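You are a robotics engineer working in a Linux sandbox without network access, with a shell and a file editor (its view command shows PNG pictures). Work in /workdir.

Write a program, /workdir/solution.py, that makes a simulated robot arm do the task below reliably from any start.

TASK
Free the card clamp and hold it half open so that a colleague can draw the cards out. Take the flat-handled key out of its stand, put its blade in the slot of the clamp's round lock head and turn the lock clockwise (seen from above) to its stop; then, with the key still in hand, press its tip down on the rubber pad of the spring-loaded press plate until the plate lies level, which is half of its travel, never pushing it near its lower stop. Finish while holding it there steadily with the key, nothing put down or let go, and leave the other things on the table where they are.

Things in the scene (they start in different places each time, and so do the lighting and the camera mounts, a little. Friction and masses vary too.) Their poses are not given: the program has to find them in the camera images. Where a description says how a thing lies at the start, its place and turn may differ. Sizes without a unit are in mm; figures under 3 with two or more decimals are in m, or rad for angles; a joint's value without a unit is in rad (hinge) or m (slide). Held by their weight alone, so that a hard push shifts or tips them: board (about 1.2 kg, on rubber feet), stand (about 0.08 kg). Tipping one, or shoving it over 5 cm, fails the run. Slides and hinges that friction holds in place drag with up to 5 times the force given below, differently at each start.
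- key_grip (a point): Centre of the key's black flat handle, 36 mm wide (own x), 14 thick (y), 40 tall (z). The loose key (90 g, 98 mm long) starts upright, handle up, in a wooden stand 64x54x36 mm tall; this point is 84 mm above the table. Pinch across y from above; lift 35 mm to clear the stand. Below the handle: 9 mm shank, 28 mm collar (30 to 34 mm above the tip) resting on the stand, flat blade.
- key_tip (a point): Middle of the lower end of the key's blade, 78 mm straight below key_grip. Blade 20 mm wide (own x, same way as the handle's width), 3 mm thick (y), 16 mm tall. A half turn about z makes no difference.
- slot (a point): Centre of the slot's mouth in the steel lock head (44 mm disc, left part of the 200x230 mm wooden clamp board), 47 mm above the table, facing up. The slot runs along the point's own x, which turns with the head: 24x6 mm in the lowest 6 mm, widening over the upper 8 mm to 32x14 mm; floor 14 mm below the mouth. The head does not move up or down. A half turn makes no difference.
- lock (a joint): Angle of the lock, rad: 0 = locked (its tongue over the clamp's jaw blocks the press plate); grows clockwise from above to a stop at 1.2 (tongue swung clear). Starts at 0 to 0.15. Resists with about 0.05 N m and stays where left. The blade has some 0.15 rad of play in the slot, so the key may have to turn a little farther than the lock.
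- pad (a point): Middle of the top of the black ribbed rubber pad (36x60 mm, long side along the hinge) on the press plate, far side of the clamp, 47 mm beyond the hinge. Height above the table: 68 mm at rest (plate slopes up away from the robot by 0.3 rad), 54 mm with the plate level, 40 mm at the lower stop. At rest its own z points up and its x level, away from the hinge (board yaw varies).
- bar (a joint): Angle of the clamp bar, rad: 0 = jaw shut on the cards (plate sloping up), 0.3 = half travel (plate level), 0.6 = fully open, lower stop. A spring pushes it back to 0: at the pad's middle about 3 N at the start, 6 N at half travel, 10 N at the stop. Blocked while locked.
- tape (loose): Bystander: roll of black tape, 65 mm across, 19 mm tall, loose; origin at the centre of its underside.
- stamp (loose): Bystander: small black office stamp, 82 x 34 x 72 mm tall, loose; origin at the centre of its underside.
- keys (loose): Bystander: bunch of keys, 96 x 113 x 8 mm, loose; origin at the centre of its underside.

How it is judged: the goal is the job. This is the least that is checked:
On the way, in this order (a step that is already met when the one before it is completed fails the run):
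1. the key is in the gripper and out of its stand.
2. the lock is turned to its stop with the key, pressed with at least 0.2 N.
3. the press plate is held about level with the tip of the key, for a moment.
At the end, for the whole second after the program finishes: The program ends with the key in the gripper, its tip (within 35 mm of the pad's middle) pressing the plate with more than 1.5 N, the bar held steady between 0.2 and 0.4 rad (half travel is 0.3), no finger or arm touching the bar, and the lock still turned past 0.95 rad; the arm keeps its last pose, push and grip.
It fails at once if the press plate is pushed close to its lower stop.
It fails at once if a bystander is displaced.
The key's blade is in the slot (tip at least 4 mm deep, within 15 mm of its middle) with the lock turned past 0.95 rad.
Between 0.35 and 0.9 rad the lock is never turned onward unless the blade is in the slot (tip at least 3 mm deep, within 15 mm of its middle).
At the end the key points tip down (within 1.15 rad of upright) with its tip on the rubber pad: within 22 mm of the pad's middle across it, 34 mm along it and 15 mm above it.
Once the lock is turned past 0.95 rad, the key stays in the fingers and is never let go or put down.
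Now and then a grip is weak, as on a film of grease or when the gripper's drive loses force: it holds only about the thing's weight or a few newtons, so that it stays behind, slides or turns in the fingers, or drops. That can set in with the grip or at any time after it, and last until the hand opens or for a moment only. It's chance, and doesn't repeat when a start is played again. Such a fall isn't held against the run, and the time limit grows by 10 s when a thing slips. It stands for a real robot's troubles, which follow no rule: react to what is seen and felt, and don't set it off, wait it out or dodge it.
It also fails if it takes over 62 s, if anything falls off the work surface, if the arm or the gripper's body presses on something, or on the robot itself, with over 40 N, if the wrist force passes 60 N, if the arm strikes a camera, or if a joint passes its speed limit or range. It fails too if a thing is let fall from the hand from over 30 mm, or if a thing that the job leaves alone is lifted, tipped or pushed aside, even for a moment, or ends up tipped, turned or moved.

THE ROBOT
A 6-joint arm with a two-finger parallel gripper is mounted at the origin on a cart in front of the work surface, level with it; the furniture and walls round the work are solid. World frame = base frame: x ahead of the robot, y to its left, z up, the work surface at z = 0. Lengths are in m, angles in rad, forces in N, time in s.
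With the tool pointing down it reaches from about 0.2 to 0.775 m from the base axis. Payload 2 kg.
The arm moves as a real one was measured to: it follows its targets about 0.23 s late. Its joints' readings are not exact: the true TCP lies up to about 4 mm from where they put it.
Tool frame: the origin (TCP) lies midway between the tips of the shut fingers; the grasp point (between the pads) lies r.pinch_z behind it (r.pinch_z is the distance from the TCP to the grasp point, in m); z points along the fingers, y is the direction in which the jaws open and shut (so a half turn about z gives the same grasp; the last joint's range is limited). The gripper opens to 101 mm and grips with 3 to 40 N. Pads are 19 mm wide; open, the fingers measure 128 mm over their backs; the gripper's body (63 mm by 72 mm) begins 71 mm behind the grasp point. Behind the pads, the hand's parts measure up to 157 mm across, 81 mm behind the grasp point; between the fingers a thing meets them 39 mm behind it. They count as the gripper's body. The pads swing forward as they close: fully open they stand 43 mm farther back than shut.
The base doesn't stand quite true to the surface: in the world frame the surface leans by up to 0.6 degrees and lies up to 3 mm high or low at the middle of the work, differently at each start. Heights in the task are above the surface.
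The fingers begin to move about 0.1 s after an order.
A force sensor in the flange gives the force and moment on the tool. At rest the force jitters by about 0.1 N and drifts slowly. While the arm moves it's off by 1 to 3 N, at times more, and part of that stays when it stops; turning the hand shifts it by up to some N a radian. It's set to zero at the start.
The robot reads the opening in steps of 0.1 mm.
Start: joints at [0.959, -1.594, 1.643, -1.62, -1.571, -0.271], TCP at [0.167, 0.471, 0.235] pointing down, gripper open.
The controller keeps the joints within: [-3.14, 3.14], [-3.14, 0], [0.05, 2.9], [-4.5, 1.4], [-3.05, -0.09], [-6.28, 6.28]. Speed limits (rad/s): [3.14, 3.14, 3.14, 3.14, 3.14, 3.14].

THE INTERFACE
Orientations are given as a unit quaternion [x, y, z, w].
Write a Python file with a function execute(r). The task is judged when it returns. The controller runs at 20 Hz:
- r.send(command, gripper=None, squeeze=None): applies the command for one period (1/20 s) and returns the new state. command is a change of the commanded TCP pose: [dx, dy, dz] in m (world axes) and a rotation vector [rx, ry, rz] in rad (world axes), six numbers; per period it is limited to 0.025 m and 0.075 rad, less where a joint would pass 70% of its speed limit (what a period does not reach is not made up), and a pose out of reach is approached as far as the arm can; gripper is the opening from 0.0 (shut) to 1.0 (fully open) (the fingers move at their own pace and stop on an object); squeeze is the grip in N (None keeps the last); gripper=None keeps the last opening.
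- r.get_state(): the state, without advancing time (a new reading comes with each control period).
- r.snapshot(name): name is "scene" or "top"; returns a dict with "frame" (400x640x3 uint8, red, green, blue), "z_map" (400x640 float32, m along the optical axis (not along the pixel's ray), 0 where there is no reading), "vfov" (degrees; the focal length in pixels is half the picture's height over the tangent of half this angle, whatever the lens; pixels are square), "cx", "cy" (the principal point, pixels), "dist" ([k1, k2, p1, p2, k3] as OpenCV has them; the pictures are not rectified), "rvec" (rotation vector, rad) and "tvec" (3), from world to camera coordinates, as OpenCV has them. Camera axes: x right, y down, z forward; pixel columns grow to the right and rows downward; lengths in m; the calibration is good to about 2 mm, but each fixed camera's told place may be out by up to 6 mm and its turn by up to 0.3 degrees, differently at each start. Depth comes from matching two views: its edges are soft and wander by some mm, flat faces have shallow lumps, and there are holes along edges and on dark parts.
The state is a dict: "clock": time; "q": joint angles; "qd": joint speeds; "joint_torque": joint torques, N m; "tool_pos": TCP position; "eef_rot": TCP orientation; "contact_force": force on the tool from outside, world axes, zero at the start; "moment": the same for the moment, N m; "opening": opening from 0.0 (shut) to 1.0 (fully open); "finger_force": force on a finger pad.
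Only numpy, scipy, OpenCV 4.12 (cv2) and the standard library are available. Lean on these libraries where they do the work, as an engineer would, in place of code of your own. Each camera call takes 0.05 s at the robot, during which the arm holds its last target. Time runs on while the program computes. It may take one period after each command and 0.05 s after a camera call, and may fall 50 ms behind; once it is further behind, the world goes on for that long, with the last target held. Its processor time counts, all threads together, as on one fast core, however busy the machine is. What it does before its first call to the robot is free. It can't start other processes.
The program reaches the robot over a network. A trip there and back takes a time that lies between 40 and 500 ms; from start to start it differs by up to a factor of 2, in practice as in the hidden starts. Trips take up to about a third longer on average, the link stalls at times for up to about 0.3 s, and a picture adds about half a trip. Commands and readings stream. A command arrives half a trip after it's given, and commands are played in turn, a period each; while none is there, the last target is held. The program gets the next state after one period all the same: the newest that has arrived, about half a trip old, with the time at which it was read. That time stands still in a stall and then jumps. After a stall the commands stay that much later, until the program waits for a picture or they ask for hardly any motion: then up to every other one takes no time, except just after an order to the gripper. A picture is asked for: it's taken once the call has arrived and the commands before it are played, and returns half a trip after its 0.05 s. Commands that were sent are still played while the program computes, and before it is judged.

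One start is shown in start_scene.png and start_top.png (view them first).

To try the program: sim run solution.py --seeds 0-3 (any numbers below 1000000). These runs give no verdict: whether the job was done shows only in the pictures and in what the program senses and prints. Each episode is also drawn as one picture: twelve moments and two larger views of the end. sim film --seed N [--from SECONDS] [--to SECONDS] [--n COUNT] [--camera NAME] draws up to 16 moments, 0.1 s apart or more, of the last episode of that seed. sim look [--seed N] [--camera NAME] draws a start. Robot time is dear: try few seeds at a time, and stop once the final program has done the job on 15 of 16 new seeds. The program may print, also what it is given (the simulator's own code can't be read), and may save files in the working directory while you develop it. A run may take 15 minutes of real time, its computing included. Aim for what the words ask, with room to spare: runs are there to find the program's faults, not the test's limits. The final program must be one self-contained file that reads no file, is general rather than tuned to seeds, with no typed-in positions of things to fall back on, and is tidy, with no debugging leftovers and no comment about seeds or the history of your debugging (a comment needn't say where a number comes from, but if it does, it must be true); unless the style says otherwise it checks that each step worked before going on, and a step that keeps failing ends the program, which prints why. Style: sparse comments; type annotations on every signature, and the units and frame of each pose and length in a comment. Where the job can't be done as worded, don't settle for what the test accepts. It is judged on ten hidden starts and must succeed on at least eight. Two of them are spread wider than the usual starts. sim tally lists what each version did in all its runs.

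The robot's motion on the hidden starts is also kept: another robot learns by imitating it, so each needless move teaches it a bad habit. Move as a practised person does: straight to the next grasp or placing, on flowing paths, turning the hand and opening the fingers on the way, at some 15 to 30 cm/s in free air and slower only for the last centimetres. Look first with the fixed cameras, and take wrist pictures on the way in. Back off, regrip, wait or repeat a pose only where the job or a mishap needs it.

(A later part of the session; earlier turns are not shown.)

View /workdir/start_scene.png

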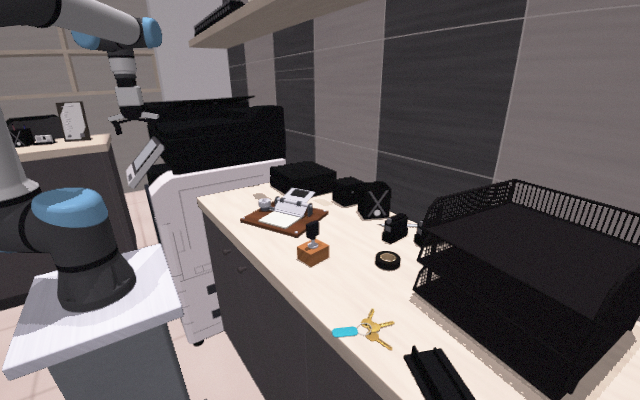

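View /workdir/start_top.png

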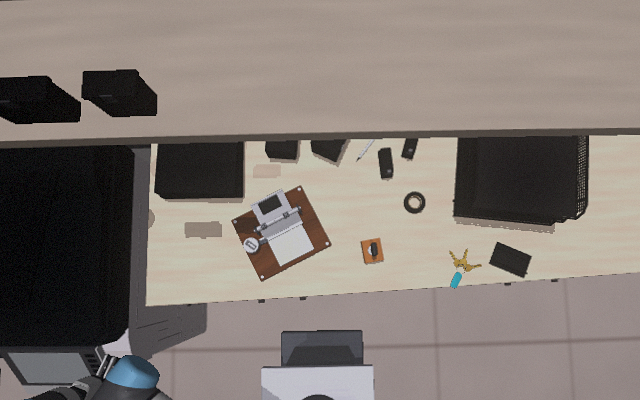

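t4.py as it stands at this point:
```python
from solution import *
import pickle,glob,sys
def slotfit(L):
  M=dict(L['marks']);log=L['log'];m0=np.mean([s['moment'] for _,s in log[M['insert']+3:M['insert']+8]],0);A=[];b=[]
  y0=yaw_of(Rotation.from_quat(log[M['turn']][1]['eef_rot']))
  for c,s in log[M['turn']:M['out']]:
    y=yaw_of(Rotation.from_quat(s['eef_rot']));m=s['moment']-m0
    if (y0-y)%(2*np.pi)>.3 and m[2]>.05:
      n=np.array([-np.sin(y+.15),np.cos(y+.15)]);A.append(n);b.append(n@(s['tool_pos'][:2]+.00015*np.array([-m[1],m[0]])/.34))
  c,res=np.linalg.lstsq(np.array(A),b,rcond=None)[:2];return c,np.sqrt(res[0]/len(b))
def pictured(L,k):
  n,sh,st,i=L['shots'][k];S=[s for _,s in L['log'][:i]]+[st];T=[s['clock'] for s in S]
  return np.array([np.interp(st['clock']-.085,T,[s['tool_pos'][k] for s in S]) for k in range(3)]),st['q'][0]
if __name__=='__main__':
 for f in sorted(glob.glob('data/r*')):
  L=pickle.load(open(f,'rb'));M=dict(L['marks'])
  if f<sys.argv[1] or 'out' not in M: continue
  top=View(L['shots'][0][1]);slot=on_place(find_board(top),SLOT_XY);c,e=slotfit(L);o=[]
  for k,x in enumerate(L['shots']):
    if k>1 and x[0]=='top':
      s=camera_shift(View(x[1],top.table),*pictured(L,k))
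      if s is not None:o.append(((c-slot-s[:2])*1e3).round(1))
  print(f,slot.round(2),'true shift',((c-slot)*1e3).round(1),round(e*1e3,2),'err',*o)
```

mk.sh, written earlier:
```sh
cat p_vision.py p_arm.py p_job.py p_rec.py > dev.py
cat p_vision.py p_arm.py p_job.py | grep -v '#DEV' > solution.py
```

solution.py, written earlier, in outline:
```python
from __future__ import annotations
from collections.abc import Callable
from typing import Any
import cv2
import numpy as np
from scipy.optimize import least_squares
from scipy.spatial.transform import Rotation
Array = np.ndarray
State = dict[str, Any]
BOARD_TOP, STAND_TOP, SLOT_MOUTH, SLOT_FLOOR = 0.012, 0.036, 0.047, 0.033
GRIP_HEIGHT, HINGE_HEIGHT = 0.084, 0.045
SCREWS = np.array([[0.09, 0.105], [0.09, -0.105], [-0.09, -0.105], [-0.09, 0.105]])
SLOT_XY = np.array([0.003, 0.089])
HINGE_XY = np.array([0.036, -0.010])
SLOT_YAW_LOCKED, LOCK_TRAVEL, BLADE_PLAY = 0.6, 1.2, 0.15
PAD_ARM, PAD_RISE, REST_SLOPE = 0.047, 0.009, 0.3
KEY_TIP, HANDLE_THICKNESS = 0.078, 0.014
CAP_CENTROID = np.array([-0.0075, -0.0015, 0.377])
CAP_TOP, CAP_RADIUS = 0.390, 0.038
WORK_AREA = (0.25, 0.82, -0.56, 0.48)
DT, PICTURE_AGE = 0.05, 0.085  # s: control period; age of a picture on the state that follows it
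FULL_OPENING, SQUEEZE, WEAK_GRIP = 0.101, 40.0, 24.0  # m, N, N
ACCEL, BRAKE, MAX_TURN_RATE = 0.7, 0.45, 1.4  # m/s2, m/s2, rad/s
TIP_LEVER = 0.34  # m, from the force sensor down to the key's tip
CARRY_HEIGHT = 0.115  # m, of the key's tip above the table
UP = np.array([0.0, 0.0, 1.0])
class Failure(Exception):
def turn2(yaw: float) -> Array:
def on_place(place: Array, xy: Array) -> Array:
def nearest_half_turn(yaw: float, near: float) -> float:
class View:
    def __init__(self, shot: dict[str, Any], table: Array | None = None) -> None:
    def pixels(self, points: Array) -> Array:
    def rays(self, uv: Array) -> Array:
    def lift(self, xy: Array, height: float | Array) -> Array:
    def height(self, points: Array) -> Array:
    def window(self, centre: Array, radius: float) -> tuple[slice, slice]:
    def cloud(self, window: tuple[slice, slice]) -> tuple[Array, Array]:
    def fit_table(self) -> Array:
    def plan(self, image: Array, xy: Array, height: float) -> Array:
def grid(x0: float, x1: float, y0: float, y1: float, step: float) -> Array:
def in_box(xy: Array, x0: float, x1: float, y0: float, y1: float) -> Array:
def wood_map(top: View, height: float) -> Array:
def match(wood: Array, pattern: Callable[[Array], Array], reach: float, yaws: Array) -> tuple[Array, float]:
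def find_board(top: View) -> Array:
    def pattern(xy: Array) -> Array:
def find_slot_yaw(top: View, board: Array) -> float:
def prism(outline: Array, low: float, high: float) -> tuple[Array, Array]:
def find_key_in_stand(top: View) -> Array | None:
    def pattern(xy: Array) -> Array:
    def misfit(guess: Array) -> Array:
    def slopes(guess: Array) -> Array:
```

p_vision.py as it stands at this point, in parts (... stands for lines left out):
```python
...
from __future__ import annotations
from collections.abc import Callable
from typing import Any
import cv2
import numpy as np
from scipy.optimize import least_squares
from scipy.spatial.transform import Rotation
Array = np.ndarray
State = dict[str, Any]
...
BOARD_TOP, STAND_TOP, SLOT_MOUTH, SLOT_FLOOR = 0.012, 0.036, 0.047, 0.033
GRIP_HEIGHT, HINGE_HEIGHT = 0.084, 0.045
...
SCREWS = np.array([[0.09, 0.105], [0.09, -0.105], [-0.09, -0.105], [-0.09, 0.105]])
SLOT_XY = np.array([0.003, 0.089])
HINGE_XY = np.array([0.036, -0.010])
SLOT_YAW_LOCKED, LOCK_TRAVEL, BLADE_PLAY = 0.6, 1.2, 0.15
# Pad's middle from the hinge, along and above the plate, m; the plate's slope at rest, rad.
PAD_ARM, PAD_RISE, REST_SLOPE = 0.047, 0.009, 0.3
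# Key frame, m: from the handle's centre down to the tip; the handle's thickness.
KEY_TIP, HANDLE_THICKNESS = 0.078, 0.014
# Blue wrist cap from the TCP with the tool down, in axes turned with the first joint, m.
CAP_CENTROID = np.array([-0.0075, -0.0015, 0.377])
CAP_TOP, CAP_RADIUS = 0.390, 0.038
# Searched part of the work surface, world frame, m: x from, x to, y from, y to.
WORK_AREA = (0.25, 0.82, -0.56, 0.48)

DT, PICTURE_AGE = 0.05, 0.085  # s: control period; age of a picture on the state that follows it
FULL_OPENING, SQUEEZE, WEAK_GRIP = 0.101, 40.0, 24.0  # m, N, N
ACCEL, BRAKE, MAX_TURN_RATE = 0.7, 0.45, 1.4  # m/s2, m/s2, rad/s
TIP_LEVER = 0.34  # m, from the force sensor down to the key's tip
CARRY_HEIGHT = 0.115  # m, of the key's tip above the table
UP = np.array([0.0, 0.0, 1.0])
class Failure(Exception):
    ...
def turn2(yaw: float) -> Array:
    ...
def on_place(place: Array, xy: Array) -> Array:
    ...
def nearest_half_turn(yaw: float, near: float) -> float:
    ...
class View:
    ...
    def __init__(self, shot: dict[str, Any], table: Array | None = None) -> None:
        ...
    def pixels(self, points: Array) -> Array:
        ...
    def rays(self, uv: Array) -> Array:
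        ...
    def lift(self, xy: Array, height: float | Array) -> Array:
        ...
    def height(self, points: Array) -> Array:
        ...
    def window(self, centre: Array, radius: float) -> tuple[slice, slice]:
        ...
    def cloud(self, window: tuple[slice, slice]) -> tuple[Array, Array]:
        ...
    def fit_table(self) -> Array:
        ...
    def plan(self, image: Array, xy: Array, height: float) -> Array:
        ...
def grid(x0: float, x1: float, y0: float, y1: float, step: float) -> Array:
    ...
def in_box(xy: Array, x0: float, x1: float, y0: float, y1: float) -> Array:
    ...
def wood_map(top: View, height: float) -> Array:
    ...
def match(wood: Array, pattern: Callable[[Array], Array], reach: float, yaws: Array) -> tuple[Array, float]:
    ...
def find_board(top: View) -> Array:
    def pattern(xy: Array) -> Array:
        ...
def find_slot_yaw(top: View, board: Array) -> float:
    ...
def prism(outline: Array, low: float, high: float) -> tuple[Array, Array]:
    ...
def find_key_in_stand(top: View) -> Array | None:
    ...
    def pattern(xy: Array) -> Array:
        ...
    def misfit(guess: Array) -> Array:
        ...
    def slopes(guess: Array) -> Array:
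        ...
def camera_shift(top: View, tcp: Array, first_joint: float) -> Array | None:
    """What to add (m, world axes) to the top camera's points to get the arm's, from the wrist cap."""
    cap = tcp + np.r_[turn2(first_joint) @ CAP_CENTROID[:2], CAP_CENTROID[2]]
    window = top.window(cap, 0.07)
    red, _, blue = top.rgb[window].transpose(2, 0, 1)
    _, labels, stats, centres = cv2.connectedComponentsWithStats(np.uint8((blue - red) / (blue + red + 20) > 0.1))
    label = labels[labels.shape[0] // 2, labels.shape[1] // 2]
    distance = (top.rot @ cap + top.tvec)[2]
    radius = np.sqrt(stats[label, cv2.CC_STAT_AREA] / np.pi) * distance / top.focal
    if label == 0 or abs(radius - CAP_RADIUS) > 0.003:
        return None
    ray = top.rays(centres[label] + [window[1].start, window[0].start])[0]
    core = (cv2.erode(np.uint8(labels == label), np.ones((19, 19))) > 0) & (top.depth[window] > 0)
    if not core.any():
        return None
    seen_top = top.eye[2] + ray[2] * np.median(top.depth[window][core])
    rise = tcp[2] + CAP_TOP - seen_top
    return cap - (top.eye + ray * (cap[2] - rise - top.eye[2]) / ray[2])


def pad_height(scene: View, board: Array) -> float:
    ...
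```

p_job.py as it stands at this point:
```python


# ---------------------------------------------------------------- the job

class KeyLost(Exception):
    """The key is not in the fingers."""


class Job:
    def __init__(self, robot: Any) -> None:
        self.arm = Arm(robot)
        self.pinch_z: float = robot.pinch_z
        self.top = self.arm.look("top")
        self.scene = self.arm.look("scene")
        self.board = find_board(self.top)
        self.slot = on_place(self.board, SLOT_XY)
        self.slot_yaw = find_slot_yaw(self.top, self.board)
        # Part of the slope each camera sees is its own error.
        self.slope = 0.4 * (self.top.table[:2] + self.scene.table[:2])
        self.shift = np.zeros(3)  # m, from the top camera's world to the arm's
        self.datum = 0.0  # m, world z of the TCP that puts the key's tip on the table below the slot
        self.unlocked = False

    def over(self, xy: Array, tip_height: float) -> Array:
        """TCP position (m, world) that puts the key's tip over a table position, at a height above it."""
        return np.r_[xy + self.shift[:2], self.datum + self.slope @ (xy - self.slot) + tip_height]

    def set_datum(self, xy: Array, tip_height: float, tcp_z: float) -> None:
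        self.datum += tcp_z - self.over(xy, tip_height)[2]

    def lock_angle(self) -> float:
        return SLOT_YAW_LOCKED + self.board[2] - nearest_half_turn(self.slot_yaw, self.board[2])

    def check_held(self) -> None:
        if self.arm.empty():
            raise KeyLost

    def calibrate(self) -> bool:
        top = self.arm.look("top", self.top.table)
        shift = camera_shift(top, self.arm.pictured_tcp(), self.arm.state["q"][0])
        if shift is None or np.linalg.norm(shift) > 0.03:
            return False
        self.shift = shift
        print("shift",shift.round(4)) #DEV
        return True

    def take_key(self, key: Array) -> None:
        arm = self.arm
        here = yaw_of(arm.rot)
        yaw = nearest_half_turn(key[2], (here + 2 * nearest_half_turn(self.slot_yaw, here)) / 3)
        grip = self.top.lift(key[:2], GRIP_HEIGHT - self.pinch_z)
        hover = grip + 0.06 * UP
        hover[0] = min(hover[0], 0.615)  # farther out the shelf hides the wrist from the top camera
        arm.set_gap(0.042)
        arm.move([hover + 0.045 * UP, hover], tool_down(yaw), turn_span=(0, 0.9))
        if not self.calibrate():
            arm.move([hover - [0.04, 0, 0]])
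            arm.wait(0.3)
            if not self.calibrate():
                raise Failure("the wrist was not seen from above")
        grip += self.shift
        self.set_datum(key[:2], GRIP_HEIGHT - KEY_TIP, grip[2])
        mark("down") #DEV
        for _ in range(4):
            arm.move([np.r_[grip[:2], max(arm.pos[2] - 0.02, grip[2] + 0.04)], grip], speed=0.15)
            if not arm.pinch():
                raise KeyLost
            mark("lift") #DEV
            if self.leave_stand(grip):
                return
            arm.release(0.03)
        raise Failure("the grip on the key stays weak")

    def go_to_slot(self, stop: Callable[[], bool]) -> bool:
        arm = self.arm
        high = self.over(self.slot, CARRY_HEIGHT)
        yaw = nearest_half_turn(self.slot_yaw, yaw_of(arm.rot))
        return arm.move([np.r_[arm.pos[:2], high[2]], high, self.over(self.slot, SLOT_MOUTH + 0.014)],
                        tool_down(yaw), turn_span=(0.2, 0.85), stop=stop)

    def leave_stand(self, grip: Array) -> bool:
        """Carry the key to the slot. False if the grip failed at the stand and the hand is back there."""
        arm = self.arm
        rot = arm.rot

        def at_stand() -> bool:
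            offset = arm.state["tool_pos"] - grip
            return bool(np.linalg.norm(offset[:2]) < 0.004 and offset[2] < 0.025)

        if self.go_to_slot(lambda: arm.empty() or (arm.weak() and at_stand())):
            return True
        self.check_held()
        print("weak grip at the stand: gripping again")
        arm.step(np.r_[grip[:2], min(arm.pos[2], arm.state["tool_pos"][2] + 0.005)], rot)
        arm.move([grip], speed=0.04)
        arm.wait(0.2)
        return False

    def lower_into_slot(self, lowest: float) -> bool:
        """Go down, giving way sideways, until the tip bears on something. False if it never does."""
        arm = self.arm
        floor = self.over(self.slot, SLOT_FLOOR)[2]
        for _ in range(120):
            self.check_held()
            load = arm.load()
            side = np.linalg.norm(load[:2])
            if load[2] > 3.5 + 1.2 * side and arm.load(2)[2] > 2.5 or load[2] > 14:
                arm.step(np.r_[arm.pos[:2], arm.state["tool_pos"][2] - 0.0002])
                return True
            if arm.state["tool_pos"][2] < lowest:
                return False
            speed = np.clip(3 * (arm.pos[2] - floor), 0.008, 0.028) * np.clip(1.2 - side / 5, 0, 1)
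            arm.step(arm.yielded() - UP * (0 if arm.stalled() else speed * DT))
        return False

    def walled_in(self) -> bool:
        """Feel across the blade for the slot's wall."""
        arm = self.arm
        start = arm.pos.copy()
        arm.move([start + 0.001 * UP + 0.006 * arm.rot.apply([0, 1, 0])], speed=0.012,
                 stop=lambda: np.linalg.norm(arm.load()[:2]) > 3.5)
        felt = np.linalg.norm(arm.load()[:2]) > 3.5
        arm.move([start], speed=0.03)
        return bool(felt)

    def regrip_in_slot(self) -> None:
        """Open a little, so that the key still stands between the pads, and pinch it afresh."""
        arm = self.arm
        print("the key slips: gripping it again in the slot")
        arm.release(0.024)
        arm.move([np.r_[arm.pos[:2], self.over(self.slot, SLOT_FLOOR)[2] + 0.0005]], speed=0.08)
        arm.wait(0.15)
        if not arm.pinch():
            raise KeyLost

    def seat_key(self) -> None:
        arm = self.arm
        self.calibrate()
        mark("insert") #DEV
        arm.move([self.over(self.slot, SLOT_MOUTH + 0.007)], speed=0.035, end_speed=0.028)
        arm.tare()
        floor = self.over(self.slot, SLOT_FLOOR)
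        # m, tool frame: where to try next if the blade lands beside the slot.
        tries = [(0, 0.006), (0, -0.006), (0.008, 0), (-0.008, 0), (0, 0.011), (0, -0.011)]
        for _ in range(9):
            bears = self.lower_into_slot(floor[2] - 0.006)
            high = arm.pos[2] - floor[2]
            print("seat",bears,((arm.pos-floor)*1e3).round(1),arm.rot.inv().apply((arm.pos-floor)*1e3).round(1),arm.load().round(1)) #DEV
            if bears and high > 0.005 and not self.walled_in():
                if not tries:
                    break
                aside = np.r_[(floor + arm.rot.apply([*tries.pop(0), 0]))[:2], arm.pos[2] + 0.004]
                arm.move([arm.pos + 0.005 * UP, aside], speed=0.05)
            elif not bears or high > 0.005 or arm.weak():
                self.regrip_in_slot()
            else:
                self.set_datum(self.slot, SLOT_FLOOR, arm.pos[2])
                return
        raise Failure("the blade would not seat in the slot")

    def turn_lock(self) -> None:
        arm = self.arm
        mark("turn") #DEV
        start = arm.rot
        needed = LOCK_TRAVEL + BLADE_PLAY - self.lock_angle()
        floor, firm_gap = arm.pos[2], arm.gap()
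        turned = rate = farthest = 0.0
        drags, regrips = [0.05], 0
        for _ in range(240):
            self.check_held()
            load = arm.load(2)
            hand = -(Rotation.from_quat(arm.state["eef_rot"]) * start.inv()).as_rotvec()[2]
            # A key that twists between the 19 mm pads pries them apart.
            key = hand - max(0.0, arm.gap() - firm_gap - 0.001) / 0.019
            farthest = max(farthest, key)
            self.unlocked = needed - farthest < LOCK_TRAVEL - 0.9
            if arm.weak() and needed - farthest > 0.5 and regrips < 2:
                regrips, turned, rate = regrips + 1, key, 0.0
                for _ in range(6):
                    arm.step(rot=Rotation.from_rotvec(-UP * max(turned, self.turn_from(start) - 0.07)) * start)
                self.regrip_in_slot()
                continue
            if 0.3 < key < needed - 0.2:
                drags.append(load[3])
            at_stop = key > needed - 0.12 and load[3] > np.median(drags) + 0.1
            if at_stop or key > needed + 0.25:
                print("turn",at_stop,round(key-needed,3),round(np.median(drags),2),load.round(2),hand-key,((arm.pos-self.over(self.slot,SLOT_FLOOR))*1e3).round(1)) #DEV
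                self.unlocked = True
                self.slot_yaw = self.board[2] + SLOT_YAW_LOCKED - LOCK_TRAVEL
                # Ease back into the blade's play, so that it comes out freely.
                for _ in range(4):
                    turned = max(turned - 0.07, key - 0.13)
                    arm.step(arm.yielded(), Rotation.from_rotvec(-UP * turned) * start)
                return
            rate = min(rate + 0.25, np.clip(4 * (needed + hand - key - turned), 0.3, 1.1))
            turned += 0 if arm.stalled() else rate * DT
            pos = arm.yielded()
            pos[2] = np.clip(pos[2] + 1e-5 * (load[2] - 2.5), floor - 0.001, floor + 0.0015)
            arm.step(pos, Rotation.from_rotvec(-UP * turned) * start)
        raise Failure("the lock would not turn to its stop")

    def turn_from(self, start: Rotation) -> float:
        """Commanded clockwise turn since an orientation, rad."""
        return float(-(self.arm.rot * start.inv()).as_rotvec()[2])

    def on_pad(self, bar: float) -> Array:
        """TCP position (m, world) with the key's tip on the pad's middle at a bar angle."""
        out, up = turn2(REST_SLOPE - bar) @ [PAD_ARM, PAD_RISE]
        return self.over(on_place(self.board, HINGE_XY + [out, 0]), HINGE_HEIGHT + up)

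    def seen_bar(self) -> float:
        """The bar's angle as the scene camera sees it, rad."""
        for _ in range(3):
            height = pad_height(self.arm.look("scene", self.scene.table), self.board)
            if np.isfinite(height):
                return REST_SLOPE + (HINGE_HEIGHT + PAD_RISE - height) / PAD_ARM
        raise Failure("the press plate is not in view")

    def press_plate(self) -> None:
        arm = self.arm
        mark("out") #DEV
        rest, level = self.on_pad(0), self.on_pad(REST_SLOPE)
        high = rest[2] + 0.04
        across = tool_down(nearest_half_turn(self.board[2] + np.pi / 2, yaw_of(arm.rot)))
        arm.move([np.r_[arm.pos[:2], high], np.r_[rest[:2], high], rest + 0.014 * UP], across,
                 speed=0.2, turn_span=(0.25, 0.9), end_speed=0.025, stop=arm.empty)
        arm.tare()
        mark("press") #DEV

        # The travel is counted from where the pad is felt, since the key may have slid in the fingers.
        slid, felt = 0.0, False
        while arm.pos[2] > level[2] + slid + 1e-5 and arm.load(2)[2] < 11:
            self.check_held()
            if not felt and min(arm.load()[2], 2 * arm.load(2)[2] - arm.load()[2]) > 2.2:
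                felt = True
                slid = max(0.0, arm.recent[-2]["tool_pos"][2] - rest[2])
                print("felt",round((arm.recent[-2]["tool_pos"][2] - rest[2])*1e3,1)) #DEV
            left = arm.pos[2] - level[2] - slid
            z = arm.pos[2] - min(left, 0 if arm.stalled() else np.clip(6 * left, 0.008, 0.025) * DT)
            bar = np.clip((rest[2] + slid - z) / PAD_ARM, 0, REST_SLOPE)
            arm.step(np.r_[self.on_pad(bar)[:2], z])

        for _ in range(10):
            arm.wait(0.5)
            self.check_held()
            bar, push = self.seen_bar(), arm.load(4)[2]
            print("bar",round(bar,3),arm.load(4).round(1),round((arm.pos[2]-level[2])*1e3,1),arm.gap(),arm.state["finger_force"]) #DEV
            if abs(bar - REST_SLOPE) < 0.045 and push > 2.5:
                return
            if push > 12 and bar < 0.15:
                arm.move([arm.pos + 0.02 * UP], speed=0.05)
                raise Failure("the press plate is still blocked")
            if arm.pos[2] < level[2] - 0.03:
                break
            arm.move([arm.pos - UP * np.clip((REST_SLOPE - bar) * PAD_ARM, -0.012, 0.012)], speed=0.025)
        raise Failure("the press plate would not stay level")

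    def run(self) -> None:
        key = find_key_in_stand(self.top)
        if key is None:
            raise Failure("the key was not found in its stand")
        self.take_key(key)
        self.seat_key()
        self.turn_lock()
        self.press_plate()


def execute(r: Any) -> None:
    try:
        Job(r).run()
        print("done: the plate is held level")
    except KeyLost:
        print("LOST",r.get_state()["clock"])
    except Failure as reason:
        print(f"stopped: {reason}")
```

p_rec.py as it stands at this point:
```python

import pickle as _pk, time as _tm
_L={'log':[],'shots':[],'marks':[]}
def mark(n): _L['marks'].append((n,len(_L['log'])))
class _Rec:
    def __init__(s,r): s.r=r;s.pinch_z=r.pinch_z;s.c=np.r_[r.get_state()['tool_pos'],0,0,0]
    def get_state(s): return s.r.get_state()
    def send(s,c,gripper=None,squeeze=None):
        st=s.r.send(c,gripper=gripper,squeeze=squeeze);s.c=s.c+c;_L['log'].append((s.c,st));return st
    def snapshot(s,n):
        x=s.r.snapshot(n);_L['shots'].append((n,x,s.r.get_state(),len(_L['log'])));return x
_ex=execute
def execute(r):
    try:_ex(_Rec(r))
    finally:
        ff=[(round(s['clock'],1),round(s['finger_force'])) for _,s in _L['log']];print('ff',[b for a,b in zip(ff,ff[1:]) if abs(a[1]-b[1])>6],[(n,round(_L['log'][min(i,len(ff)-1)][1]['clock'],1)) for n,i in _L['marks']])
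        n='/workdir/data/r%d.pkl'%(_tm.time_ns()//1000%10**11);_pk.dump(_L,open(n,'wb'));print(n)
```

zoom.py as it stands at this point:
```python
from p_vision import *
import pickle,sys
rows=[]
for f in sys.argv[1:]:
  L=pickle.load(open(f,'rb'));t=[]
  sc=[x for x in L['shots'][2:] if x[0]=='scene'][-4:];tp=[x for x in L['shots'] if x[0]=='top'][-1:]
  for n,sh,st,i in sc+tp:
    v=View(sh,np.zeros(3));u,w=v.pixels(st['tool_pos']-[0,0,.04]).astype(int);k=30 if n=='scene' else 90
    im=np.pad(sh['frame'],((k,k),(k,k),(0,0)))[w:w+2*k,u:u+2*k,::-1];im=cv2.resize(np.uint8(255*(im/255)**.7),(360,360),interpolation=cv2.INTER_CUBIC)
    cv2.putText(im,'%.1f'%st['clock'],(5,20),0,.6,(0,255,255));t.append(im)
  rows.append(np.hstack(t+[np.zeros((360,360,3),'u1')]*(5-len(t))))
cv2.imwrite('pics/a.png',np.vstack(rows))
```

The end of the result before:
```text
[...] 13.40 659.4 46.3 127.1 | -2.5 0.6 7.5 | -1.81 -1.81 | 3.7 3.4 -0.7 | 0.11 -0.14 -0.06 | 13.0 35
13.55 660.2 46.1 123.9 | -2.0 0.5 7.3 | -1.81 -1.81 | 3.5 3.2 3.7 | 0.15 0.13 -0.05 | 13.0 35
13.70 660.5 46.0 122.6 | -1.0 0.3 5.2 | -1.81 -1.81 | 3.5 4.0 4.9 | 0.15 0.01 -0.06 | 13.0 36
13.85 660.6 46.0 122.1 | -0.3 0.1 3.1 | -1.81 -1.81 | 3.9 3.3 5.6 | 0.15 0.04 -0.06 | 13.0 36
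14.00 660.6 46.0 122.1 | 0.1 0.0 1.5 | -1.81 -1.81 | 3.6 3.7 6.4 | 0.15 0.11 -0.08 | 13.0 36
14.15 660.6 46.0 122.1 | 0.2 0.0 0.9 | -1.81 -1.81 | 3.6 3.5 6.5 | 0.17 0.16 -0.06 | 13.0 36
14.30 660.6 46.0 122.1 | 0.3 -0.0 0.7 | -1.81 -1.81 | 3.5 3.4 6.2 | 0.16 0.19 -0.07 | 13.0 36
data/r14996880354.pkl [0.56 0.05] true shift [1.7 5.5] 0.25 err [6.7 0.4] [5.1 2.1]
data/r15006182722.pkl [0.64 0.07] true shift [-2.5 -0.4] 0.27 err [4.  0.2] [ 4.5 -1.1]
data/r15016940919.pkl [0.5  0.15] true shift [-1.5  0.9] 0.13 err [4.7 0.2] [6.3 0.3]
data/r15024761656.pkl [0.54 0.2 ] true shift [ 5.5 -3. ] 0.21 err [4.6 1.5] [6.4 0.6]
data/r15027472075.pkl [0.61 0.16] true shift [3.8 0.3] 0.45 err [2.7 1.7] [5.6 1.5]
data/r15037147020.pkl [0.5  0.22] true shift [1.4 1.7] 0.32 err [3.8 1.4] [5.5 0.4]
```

```bash
cd /workdir; cat > t5.py <<'E'
from t4 import *
def capfind(top,tcp,mode):
    cap=tcp+[0,0,.38];w=top.window(cap,.07);red,_,blue=top.rgb[w].transpose(2,0,1)
    _,lab,stats,cen=cv2.connectedComponentsWithStats(np.uint8((blue-red)/(blue+red+20)>.1));l=lab[lab.shape[0]//2,lab.shape[1]//2];o=np.array([w[1].start,w[0].start])
    if l==0 or stats[l,4]<1250:return None
    if mode==0:return cen[l]+o
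    c=max(cv2.findContours(np.uint8(lab==l),0,1)[0],key=len)[:,0]+o
    R=top.rays(c);P=(top.eye+R*((cap[2]-top.eye[2])/R[:,2:]))[:,:2];m=P.mean(0);a=m-top.eye[:2];a/=np.linalg.norm(a)
    far=(P-m)@a>-.008
    r=least_squares(lambda x:np.linalg.norm(P[far]-x,axis=1)-mode,m,loss='soft_l1',f_scale=.001)
    return top.pixels(np.r_[r.x,cap[2]])
raw=[]
for f in sorted(glob.glob('data/c*')):
  log,sh=pickle.load(open(f,'rb'));raw.append(([(View(t,np.zeros(3)),s['tool_pos'],s['q'][0]) for t,_,s in sh[1:]],None))
for f in sorted(glob.glob('data/r*')):
  L=pickle.load(open(f,'rb'));M=dict(L['marks'])
  if f<'data/r149' or 'out' not in M: continue
  top=View(L['shots'][0][1]);slot=on_place(find_board(top),SLOT_XY);c,e=slotfit(L)
  raw.append(([(View(x[1],top.table),*pictured(L,k)) for k,x in enumerate(L['shots']) if k>1 and x[0]=='top'],c-slot))
for mode in(0,.0355,.0365):
  D=[([(v,p,q,capfind(v,p,mode)) for v,p,q in row],t) for row,t in raw];D=[([x for x in row if x[3] is not None],t) for row,t in D]
  def sh(v,p,q,c,x):
    cap=p+np.r_[turn2(q)@x[:2]+x[3:5],x[2]];r=v.rays(c)[0];return (cap-(v.eye+r*(cap[2]-v.eye[2])/r[2]))[:2]
  def res(x,show=False):
    o=[]
    for row,t in D:
      S=np.array([sh(*r,x) for r in row])
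      if t is None:o+=list(((S-S.mean(0))/.002).ravel())+list(S.mean(0)/.005)
      else:
        o+=list(((S-t)/.0012).ravel())
        if show:print(((S-t)*1e3).round(1).tolist(),end='')
    return np.r_[o,x[3:5]/W]
  for W in(1e-5,.01):
    r=least_squares(res,[0,0,.38,0,0]);print('\n',mode,(r.x*1e3).round(1),r.cost);res(r.x,True)
E
python3 t5.py
```

```text

 0 [ -1.7   0.9 366.6   0.    0. ] 31.536665512269664
[[-2.2, 0.1], [-0.5, -1.6]][[0.3, 0.3], [-2.0, 0.9]][[-0.4, 0.5], [-1.6, -0.0]][[-0.1, -1.0], [-2.3, -0.5]][[3.5, -2.5], [-0.7, 0.3]][[1.6, -2.7], [-0.9, 1.1]]
 0 [-10.4  -2.9 379.6   7.3   1.1] 17.731289373640223
[[-2.1, 0.9], [-0.0, -1.4]][[0.2, 1.3], [-0.3, 1.0]][[-0.1, 0.8], [-1.6, -0.2]][[0.4, -0.9], [-1.4, -0.5]][[2.0, -1.3], [0.9, 0.2]][[1.1, -1.0], [0.1, 1.0]]
 0.0355 [ -2.1   1.  380.7   0.    0. ] 39.792077112085636
[[-2.5, -0.1], [-0.7, -1.6]][[0.4, 0.0], [-1.5, 0.8]][[0.1, 0.5], [-1.6, -0.4]][[0.5, -0.5], [-2.6, -0.6]][[3.0, -2.2], [-2.0, -0.4]][[1.9, -3.3], [-0.2, 1.4]]
 0.0355 [-10.1  -3.  392.4   6.8   1.6] 25.742533173440837
[[-2.6, 0.9], [-0.2, -1.4]][[0.2, 1.1], [0.2, 1.0]][[0.2, 0.9], [-1.3, -0.4]][[0.8, -0.3], [-1.6, -0.6]][[1.6, -0.9], [-0.3, -0.3]][[1.3, -1.5], [1.0, 1.4]]
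 0.0365 [ -2.6   1.  377.7   0.    0. ] 43.37609775663539
[[-2.6, 0.0], [-0.6, -1.3]][[0.4, -0.3], [-1.6, 1.0]][[0.0, 0.3], [-1.7, -0.0]][[0.4, -0.6], [-2.6, -0.5]][[3.2, -2.8], [-2.1, -0.4]][[1.8, -3.4], [-0.4, 1.5]]
 0.0365 [-11.9  -3.5 391.5   8.    1.6] 25.458205236565156
[[-2.6, 1.0], [-0.0, -1.1]][[0.2, 1.0], [0.3, 1.2]][[0.2, 0.7], [-1.5, -0.1]][[0.7, -0.5], [-1.5, -0.5]][[1.6, -1.4], [-0.2, -0.4]][[1.2, -1.5], [0.8, 1.4]]
```

```bash
cd /workdir; python3 - <<'E'
s=open('p_vision.py').read()
s=s.replace('''CAP_CENTROID = np.array([-0.0075, -0.0015, 0.377])
''','''CAP_CENTROID = np.array([-0.0104, -0.0029, 0.3796])
CAP_BIAS = np.array([0.0073, 0.0011, 0.0])  # m, world axes; fitted to where the slot is felt
''').replace("cap = tcp + np.r_","cap = tcp + CAP_BIAS + np.r_")
open('p_vision.py','w').write(s)
s=open('p_job.py').read()
s=s.replace('''        start = arm.pos.copy()
        arm.move([start + 0.001 * UP + 0.006''','''        start = arm.pos.copy()
        arm.move([start + 0.0005 * UP + 0.007''')
s=s.replace('''            high = arm.pos[2] - floor[2]
''','''            if bears and arm.pos[2] > floor[2] + 0.005:
                # It may only have caught on the funnel: let it centre itself and go on.
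                for _ in range(8):
                    arm.step(arm.yielded())
                bears = self.lower_into_slot(floor[2] - 0.006)
            high = arm.pos[2] - floor[2]
''')
s=s.replace("np.clip(3 * (arm.pos[2] - floor), 0.008, 0.028)","np.clip(3 * (arm.pos[2] - floor), 0.007, 0.028)")
s=s.replace("self.set_datum(self.slot, SLOT_FLOOR, arm.pos[2])","self.set_datum(self.slot, SLOT_FLOOR, arm.pos[2] - 0.001)")
s=s.replace("4 * (needed + hand - key - turned)","4 * (needed + 0.1 + hand - key - turned)").replace("key > needed + 0.25","key > needed + 0.3")
s=s.replace('''        print("LOST",r.get_state()["clock"])''','''        print("LOST",r.get_state()["clock"])
        a=Arm(r);a.wait(.5);a=Arm(r);a.move([np.r_[a.pos[:2],.2],np.array([.25,.2,.22])]);a.wait(.5);a.look("top");a.look("scene")''')
open('p_job.py','w').write(s)
E
sh mk.sh; sim run dev.py --seeds 6-17 | grep -vE "drawn|shift|printed|done:"
```

```text
seed 6: ran (16.73 s, 0.15 s of it while the program computed)
  peaks (forces smoothed over 0.04 s; joint_speed as a share of its limit): {'wrist_N': 18.05, 'joint_speed': 0.35}
    seat True [0.  0.  1.9] [ 0.   0.  -1.9] [-2.5  0.4 10.7  0. ]
    turn True 0.115 0.3 [0.37 0.39 3.67 0.43] 0.0 [0.4 3.  1.1]
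    felt 0.0
    bar 0.328 [-1.4  0.6  6.7 -0. ] 0.0 0.013040823412698412 35.9025514125824
    ff [(5.3, 35)] [('down', 4.2), ('lift', 5.4), ('insert', 8.1), ('turn', 9.6), ('out', 11.8), ('press', 13.4)]
    /workdir/data/r15180650001.pkl
seed 7: ran (16.55 s, 0.18 s of it while the program computed)
  peaks (forces smoothed over 0.04 s; joint_speed as a share of its limit): {'wrist_N': 14.93, 'joint_speed': 0.35}
    seat True [0.  0.  0.7] [ 0.   0.  -0.7] [-2.   0.1  9.9  0. ]
    turn True 0.116 0.14 [-1.05 -0.81  3.81  0.28] 0.0 [-0.1 -0.7  1.2]
    felt 1.8
    bar 0.253 [-1.5  0.9  5.4  0. ] 1.8 0.013040823412698412 35.28917849063873
    bar 0.286 [-0.5  0.7  6.1  0. ] -0.4 0.013040823412698412 35.513752698898315
    ff [(4.8, 34)] [('down', 3.8), ('lift', 4.9), ('insert', 7.1), ('turn', 8.8), ('out', 11.0), ('press', 12.5)]
    /workdir/data/r15180800464.pkl
seed 8: ran (16.89 s, 0.16 s of it while the program computed)
  peaks (forces smoothed over 0.04 s; joint_speed as a share of its limit): {'wrist_N': 15.51, 'joint_speed': 0.35}
    seat True [0.  0.  1.1] [ 0.   0.  -1.1] [-1.8 -0.2  8.9 -0. ]
    turn True 0.121 0.21 [0.74 1.03 3.68 0.34] 0.0 [0.9 3.8 0.9]
    felt -0.2
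    bar 0.313 [-1.3  0.5  6.9  0. ] 0.0 0.013040823412698412 35.68716108798981
    ff [(5.2, 26), (5.3, 36)] [('down', 4.2), ('lift', 5.3), ('insert', 8.1), ('turn', 9.7), ('out', 12.0), ('press', 13.6)]
    /workdir/data/r15181638349.pkl
seed 9: ran (16.6 s, 0.12 s of it while the program computed)
  peaks (forces smoothed over 0.04 s; joint_speed as a share of its limit): {'wrist_N': 19.69, 'joint_speed': 0.35}
    seat True [ 0.2  0.1 -0.2] [ 0.2 -0.   0.2] [-2.3  0.8 11.5 -0. ]
    turn True 0.105 0.14 [ 0.09 -0.2   3.1   0.31] 0.0 [0.7 0.8 1.3]
    felt 0.2
    bar 0.297 [-1.3  0.8  6.6 -0. ] 0.2 0.013040823412698412 37.10415422916412
    ff [(5.3, 37)] [('down', 4.2), ('lift', 5.4), ('insert', 7.7), ('turn', 9.6), ('out', 11.7), ('press', 13.3)]
    /workdir/data/r15183436725.pkl
seed 10: ran (16.93 s, 0.13 s of it while the program computed)
  peaks (forces smoothed over 0.04 s; joint_speed as a share of its limit): {'wrist_N': 15.7, 'joint_speed': 0.36}
    seat True [ 0.5 -0.7 -0.3] [-0.1  0.9  0.3] [-2.  -0.1 10.6 -0. ]
    turn True 0.122 0.18 [-0.11  0.19  2.82  0.31] 0.0 [ 1.6 -0.8  1.2]
    felt 0.8
    bar 0.272 [-1.8  0.7  5.9 -0. ] 0.8 0.013040823412698412 37.60462403297424
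    ff [(5.3, 37)] [('down', 4.3), ('lift', 5.4), ('insert', 7.9), ('turn', 9.9), ('out', 12.1), ('press', 13.7)]
    /workdir/data/r15198686029.pkl
seed 11: ran (16.69 s, 0.08 s of it while the program computed)
  peaks (forces smoothed over 0.04 s; joint_speed as a share of its limit): {'wrist_N': 14.14, 'joint_speed': 0.36}
    seat True [-0.2 -0.4  0.9] [-0.4  0.2 -0.9] [-2.2 -0.1  9.   0. ]
    turn True 0.102 0.12 [1.88 1.85 1.87 0.25] 0.0 [1.1 3.7 1. ]
    felt 0.6
    bar 0.288 [-1.3  0.7  6.4 -0. ] 0.6 0.013040823412698412 35.72121620178223
    ff [(5.2, 35)] [('down', 4.1), ('lift', 5.3), ('insert', 8.0), ('turn', 9.7), ('out', 11.9), ('press', 13.5)]
    /workdir/data/r15198349093.pkl
seed 12: ran (16.12 s, 0.08 s of it while the program computed)
  peaks (forces smoothed over 0.04 s; joint_speed as a share of its limit): {'wrist_N': 14.21, 'joint_speed': 0.35}
    seat True [ 0.   0.  -0.7] [ 0.  -0.   0.7] [-1.7  0.2  8.6 -0. ]
    turn True 0.097 0.17 [0.21 0.12 3.1  0.27] 0.0 [ 0.3 -1.1  1.1]
    felt 1.0
    bar 0.29 [-1.1  0.5  6.2 -0. ] 1.0 0.013040823412698412 37.52086579799652
    ff [(4.9, 25), (4.9, 37)] [('down', 3.8), ('lift', 5.0), ('insert', 7.2), ('turn', 9.1), ('out', 11.2), ('press', 12.8)]
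    /workdir/data/r15198487953.pkl
seed 13: ran (17.82 s, 0.15 s of it while the program computed)
  peaks (forces smoothed over 0.04 s; joint_speed as a share of its limit): {'wrist_N': 14.1, 'joint_speed': 0.35}
    weak grip at the stand: gripping again
    seat True [0.  0.  0.5] [-0.   0.  -0.5] [-1.4  0.2  8.1  0. ]
    turn True 0.115 0.13 [0.09 0.01 2.99 0.23] 0.0 [0.2 0.1 1.1]
    felt 0.6
    bar 0.307 [-1.4  0.9  5.6 -0. ] 0.6 0.013040823412698412 35.61220049858093
    ff [(4.9, 34), (5.1, 26), (5.8, 2), (6.9, 35)] [('down', 3.8), ('lift', 5.0), ('lift', 7.0), ('insert', 9.1), ('turn', 10.8), ('out', 13.0), ('press', 14.6)]
    /workdir/data/r15203970995.pkl
seed 14: ran (16.01 s, 0.08 s of it while the program computed)
  peaks (forces smoothed over 0.04 s; joint_speed as a share of its limit): {'wrist_N': 12.09, 'joint_speed': 0.36}
    seat True [0.6 0.6 0.5] [ 0.9 -0.  -0.5] [-1.5  0.5  8.4 -0. ]
    turn True 0.115 0.18 [0.11 0.18 2.99 0.3 ] 0.0 [1.2 1.8 1.1]
    felt 1.2
    bar 0.268 [-1.6  0.5  6.  -0. ] 1.2 0.013040823412698412 35.33649265766144
    ff [(5.0, 8), (5.0, 35)] [('down', 3.9), ('lift', 5.1), ('insert', 7.3), ('turn', 9.1), ('out', 11.2), ('press', 12.8)]
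    /workdir/data/r15215832345.pkl
seed 15: ran (17.07 s, 0.15 s of it while the program computed)
  peaks (forces smoothed over 0.04 s; joint_speed as a share of its limit): {'wrist_N': 14.73, 'joint_speed': 0.35}
    seat True [-0.1  0.   0. ] [-0.1 -0.  -0. ] [-2.1  0.  10.8  0. ]
    turn True 0.123 0.23 [1.32 0.05 3.6  0.33] 0.0 [2.9 2.3 1. ]
    felt 0.5
    bar 0.259 [-1.3  0.7  7.5  0. ] 0.5 0.013040823412698412 35.75864017009735
    ff [(5.5, 35)] [('down', 4.5), ('lift', 5.7), ('insert', 8.3), ('turn', 10.1), ('out', 12.3), ('press', 13.8)]
    /workdir/data/r15217151478.pkl
seed 16: ran (16.17 s, 0.13 s of it while the program computed)
  peaks (forces smoothed over 0.04 s; joint_speed as a share of its limit): {'wrist_N': 12.96, 'joint_speed': 0.35}
    seat True [0.8 0.8 1.2] [ 1.1 -0.3 -1.2] [-1.3  0.6  8.8  0. ]
    turn True 0.105 0.09 [-0.14  0.23  3.05  0.21] 0.0 [0.9 3.3 1.1]
    felt 0.4
    bar 0.34 [-1.4  0.6  6.5  0. ] 0.4 0.013040823412698412 35.30350685119629
    ff [(5.1, 34)] [('down', 4.0), ('lift', 5.2), ('insert', 7.5), ('turn', 9.2), ('out', 11.3), ('press', 12.9)]
    /workdir/data/r15217997046.pkl
seed 17: ran (20.66 s, 0.15 s of it while the program computed)
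  peaks (forces smoothed over 0.04 s; joint_speed as a share of its limit): {'wrist_N': 22.27, 'joint_speed': 0.35}
    weak grip at the stand: gripping again
    seat True [0.4 0.1 5.6] [ 0.4  0.  -5.6] [ 0.4  0.   4.6 -0. ]
    the key slips: gripping it again in the slot
    seat True [0.4 0.1 0.7] [ 0.4  0.  -0.7] [-0.8  0.4  5.2 -0. ]
    turn True 0.099 0.18 [0.74 0.92 3.   0.28] 0.0 [2.  1.5 1. ]
    felt 0.5
    bar 0.275 [-1.3  0.5  6.7  0. ] 0.5 0.013040823412698412 35.78884184360504
    ff [(5.2, 35), (5.4, 27), (5.5, 16), (6.2, 0), (7.2, 35), (8.1, 24), (8.1, 8), (8.2, 44), (12.8, 18), (12.9, 0), (13.6, 36)] [('down', 4.2), ('lift', 5.3), ('lift', 7.3), ('insert', 10.2), ('turn', 13.7), ('out', 15.8), ('press', 17.4)]
    /workdir/data/r15227545350.pkl
12 run
```

```bash
cd /workdir; python3 - <<'E'
s=open('p_rec.py').read()
s=s.replace("""        st=s.r.send(""","""        if _INJ:
            k=[i for n,i in _L['marks'] if n==_INJ[0]]
            if k:
                d=len(_L['log'])-k[0]-_INJ[1]
                if _INJ[2]=='drop':
                    if d==0: gripper=.18
                    if d==6: gripper=0.
                elif d>=0 and not s.over:
                    squeeze=3.
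                    if gripper: s.over=True;squeeze=40.
        st=s.r.send(""").replace("s.r=r;","s.r=r;s.over=False;")
s=s.replace("def execute(r):\n","def execute(r):\n    global _INJ\n    _INJ=_PICK(int(abs(r.get_state()['qd'][0])*1e7));print('inject',_INJ)\n")
s+="\n_PICK=lambda n:None\n"
open('p_rec.py','w').write(s)
E
sh mk.sh; (cat dev.py; echo "_PICK=lambda n:('lift',10+n%22,'drop')") > inj.py; sim run inj.py --seeds 20-25 | grep -vE "drawn|shift|printed|done:"
cat > lost.py <<'E'
from solution import *
import pickle,glob,sys
t=[]
for f in sorted(glob.glob('data/r*'))[-int(sys.argv[1]):]:
  L=pickle.load(open(f,'rb'));a=[x for x in L['shots'] if x[0]=='top'][-1][1]['frame'][130:310,200:480]
  t.append(cv2.resize(a[...,::-1],None,fx=2.2,fy=2.2,interpolation=cv2.INTER_CUBIC))
cv2.imwrite('pics/a.png',np.vstack([np.hstack(t[i:i+3]) for i in range(0,len(t),3)]))
E
python3 lost.py 6
```

View /workdir/pics/a.png

```text
seed 20: ran (11.83 s, 0.15 s of it while the program computed)
  peaks (forces smoothed over 0.04 s; joint_speed as a share of its limit): {'wrist_N': 8.36, 'joint_speed': 0.3}
    inject ('lift', 22, 'drop')
    LOST 7.125
    ff [(5.3, 7), (5.3, 38), (6.7, 0)] [('down', 4.2), ('lift', 5.4)]
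    /workdir/data/r15296189487.pkl
seed 21: stopped at 7.30 s: the force at the wrist passed 60 N (7.3 s, 0.15 s of it while the program computed)
  peaks (forces smoothed over 0.04 s; joint_speed as a share of its limit): {'wrist_N': 60.7, 'joint_speed': 0.28}
    inject ('lift', 31, 'drop')
    LOST 7.1583
    ff [(4.8, 37), (6.6, 0), (7.0, 10)] [('down', 3.7), ('lift', 4.9), ('insert', 7.0)]
    /workdir/data/r15295330263.pkl
seed 22: ran (11.27 s, 0.15 s of it while the program computed)
  peaks (forces smoothed over 0.04 s; joint_speed as a share of its limit): {'wrist_N': 7.25, 'joint_speed': 0.26}
    inject ('lift', 27, 'drop')
    LOST 7.0583
    ff [(5.1, 36), (6.7, 0)] [('down', 4.0), ('lift', 5.2)]
    /workdir/data/r15297754157.pkl
seed 23: ran (10.99 s, 0.14 s of it while the program computed)
  peaks (forces smoothed over 0.04 s; joint_speed as a share of its limit): {'wrist_N': 9.65, 'joint_speed': 0.25}
    inject ('lift', 19, 'drop')
    LOST 6.5083
    ff [(4.9, 8), (4.9, 35), (6.1, 0)] [('down', 3.9), ('lift', 5.0)]
    /workdir/data/r15299193751.pkl
seed 24: stopped at 6.45 s: the force at the wrist passed 60 N (6.45 s, 0.13 s of it while the program computed)
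  peaks (forces smoothed over 0.04 s; joint_speed as a share of its limit): {'wrist_N': 60.43, 'joint_speed': 0.26}
    inject ('lift', 20, 'drop')
    weak grip at the stand: gripping again
    ff [(4.8, 37), (5.0, 13), (5.7, 0), (6.3, 33)] [('down', 3.7), ('lift', 4.8), ('lift', 6.4)]
    /workdir/data/r15306230754.pkl
seed 25: ran (11.77 s, 0.13 s of it while the program computed)
  peaks (forces smoothed over 0.04 s; joint_speed as a share of its limit): {'wrist_N': 9.63, 'joint_speed': 0.28}
    inject ('lift', 25, 'drop')
    LOST 7.025
    ff [(5.1, 34), (6.7, 0)] [('down', 4.1), ('lift', 5.2)]
    /workdir/data/r15310017455.pkl
6 run
```

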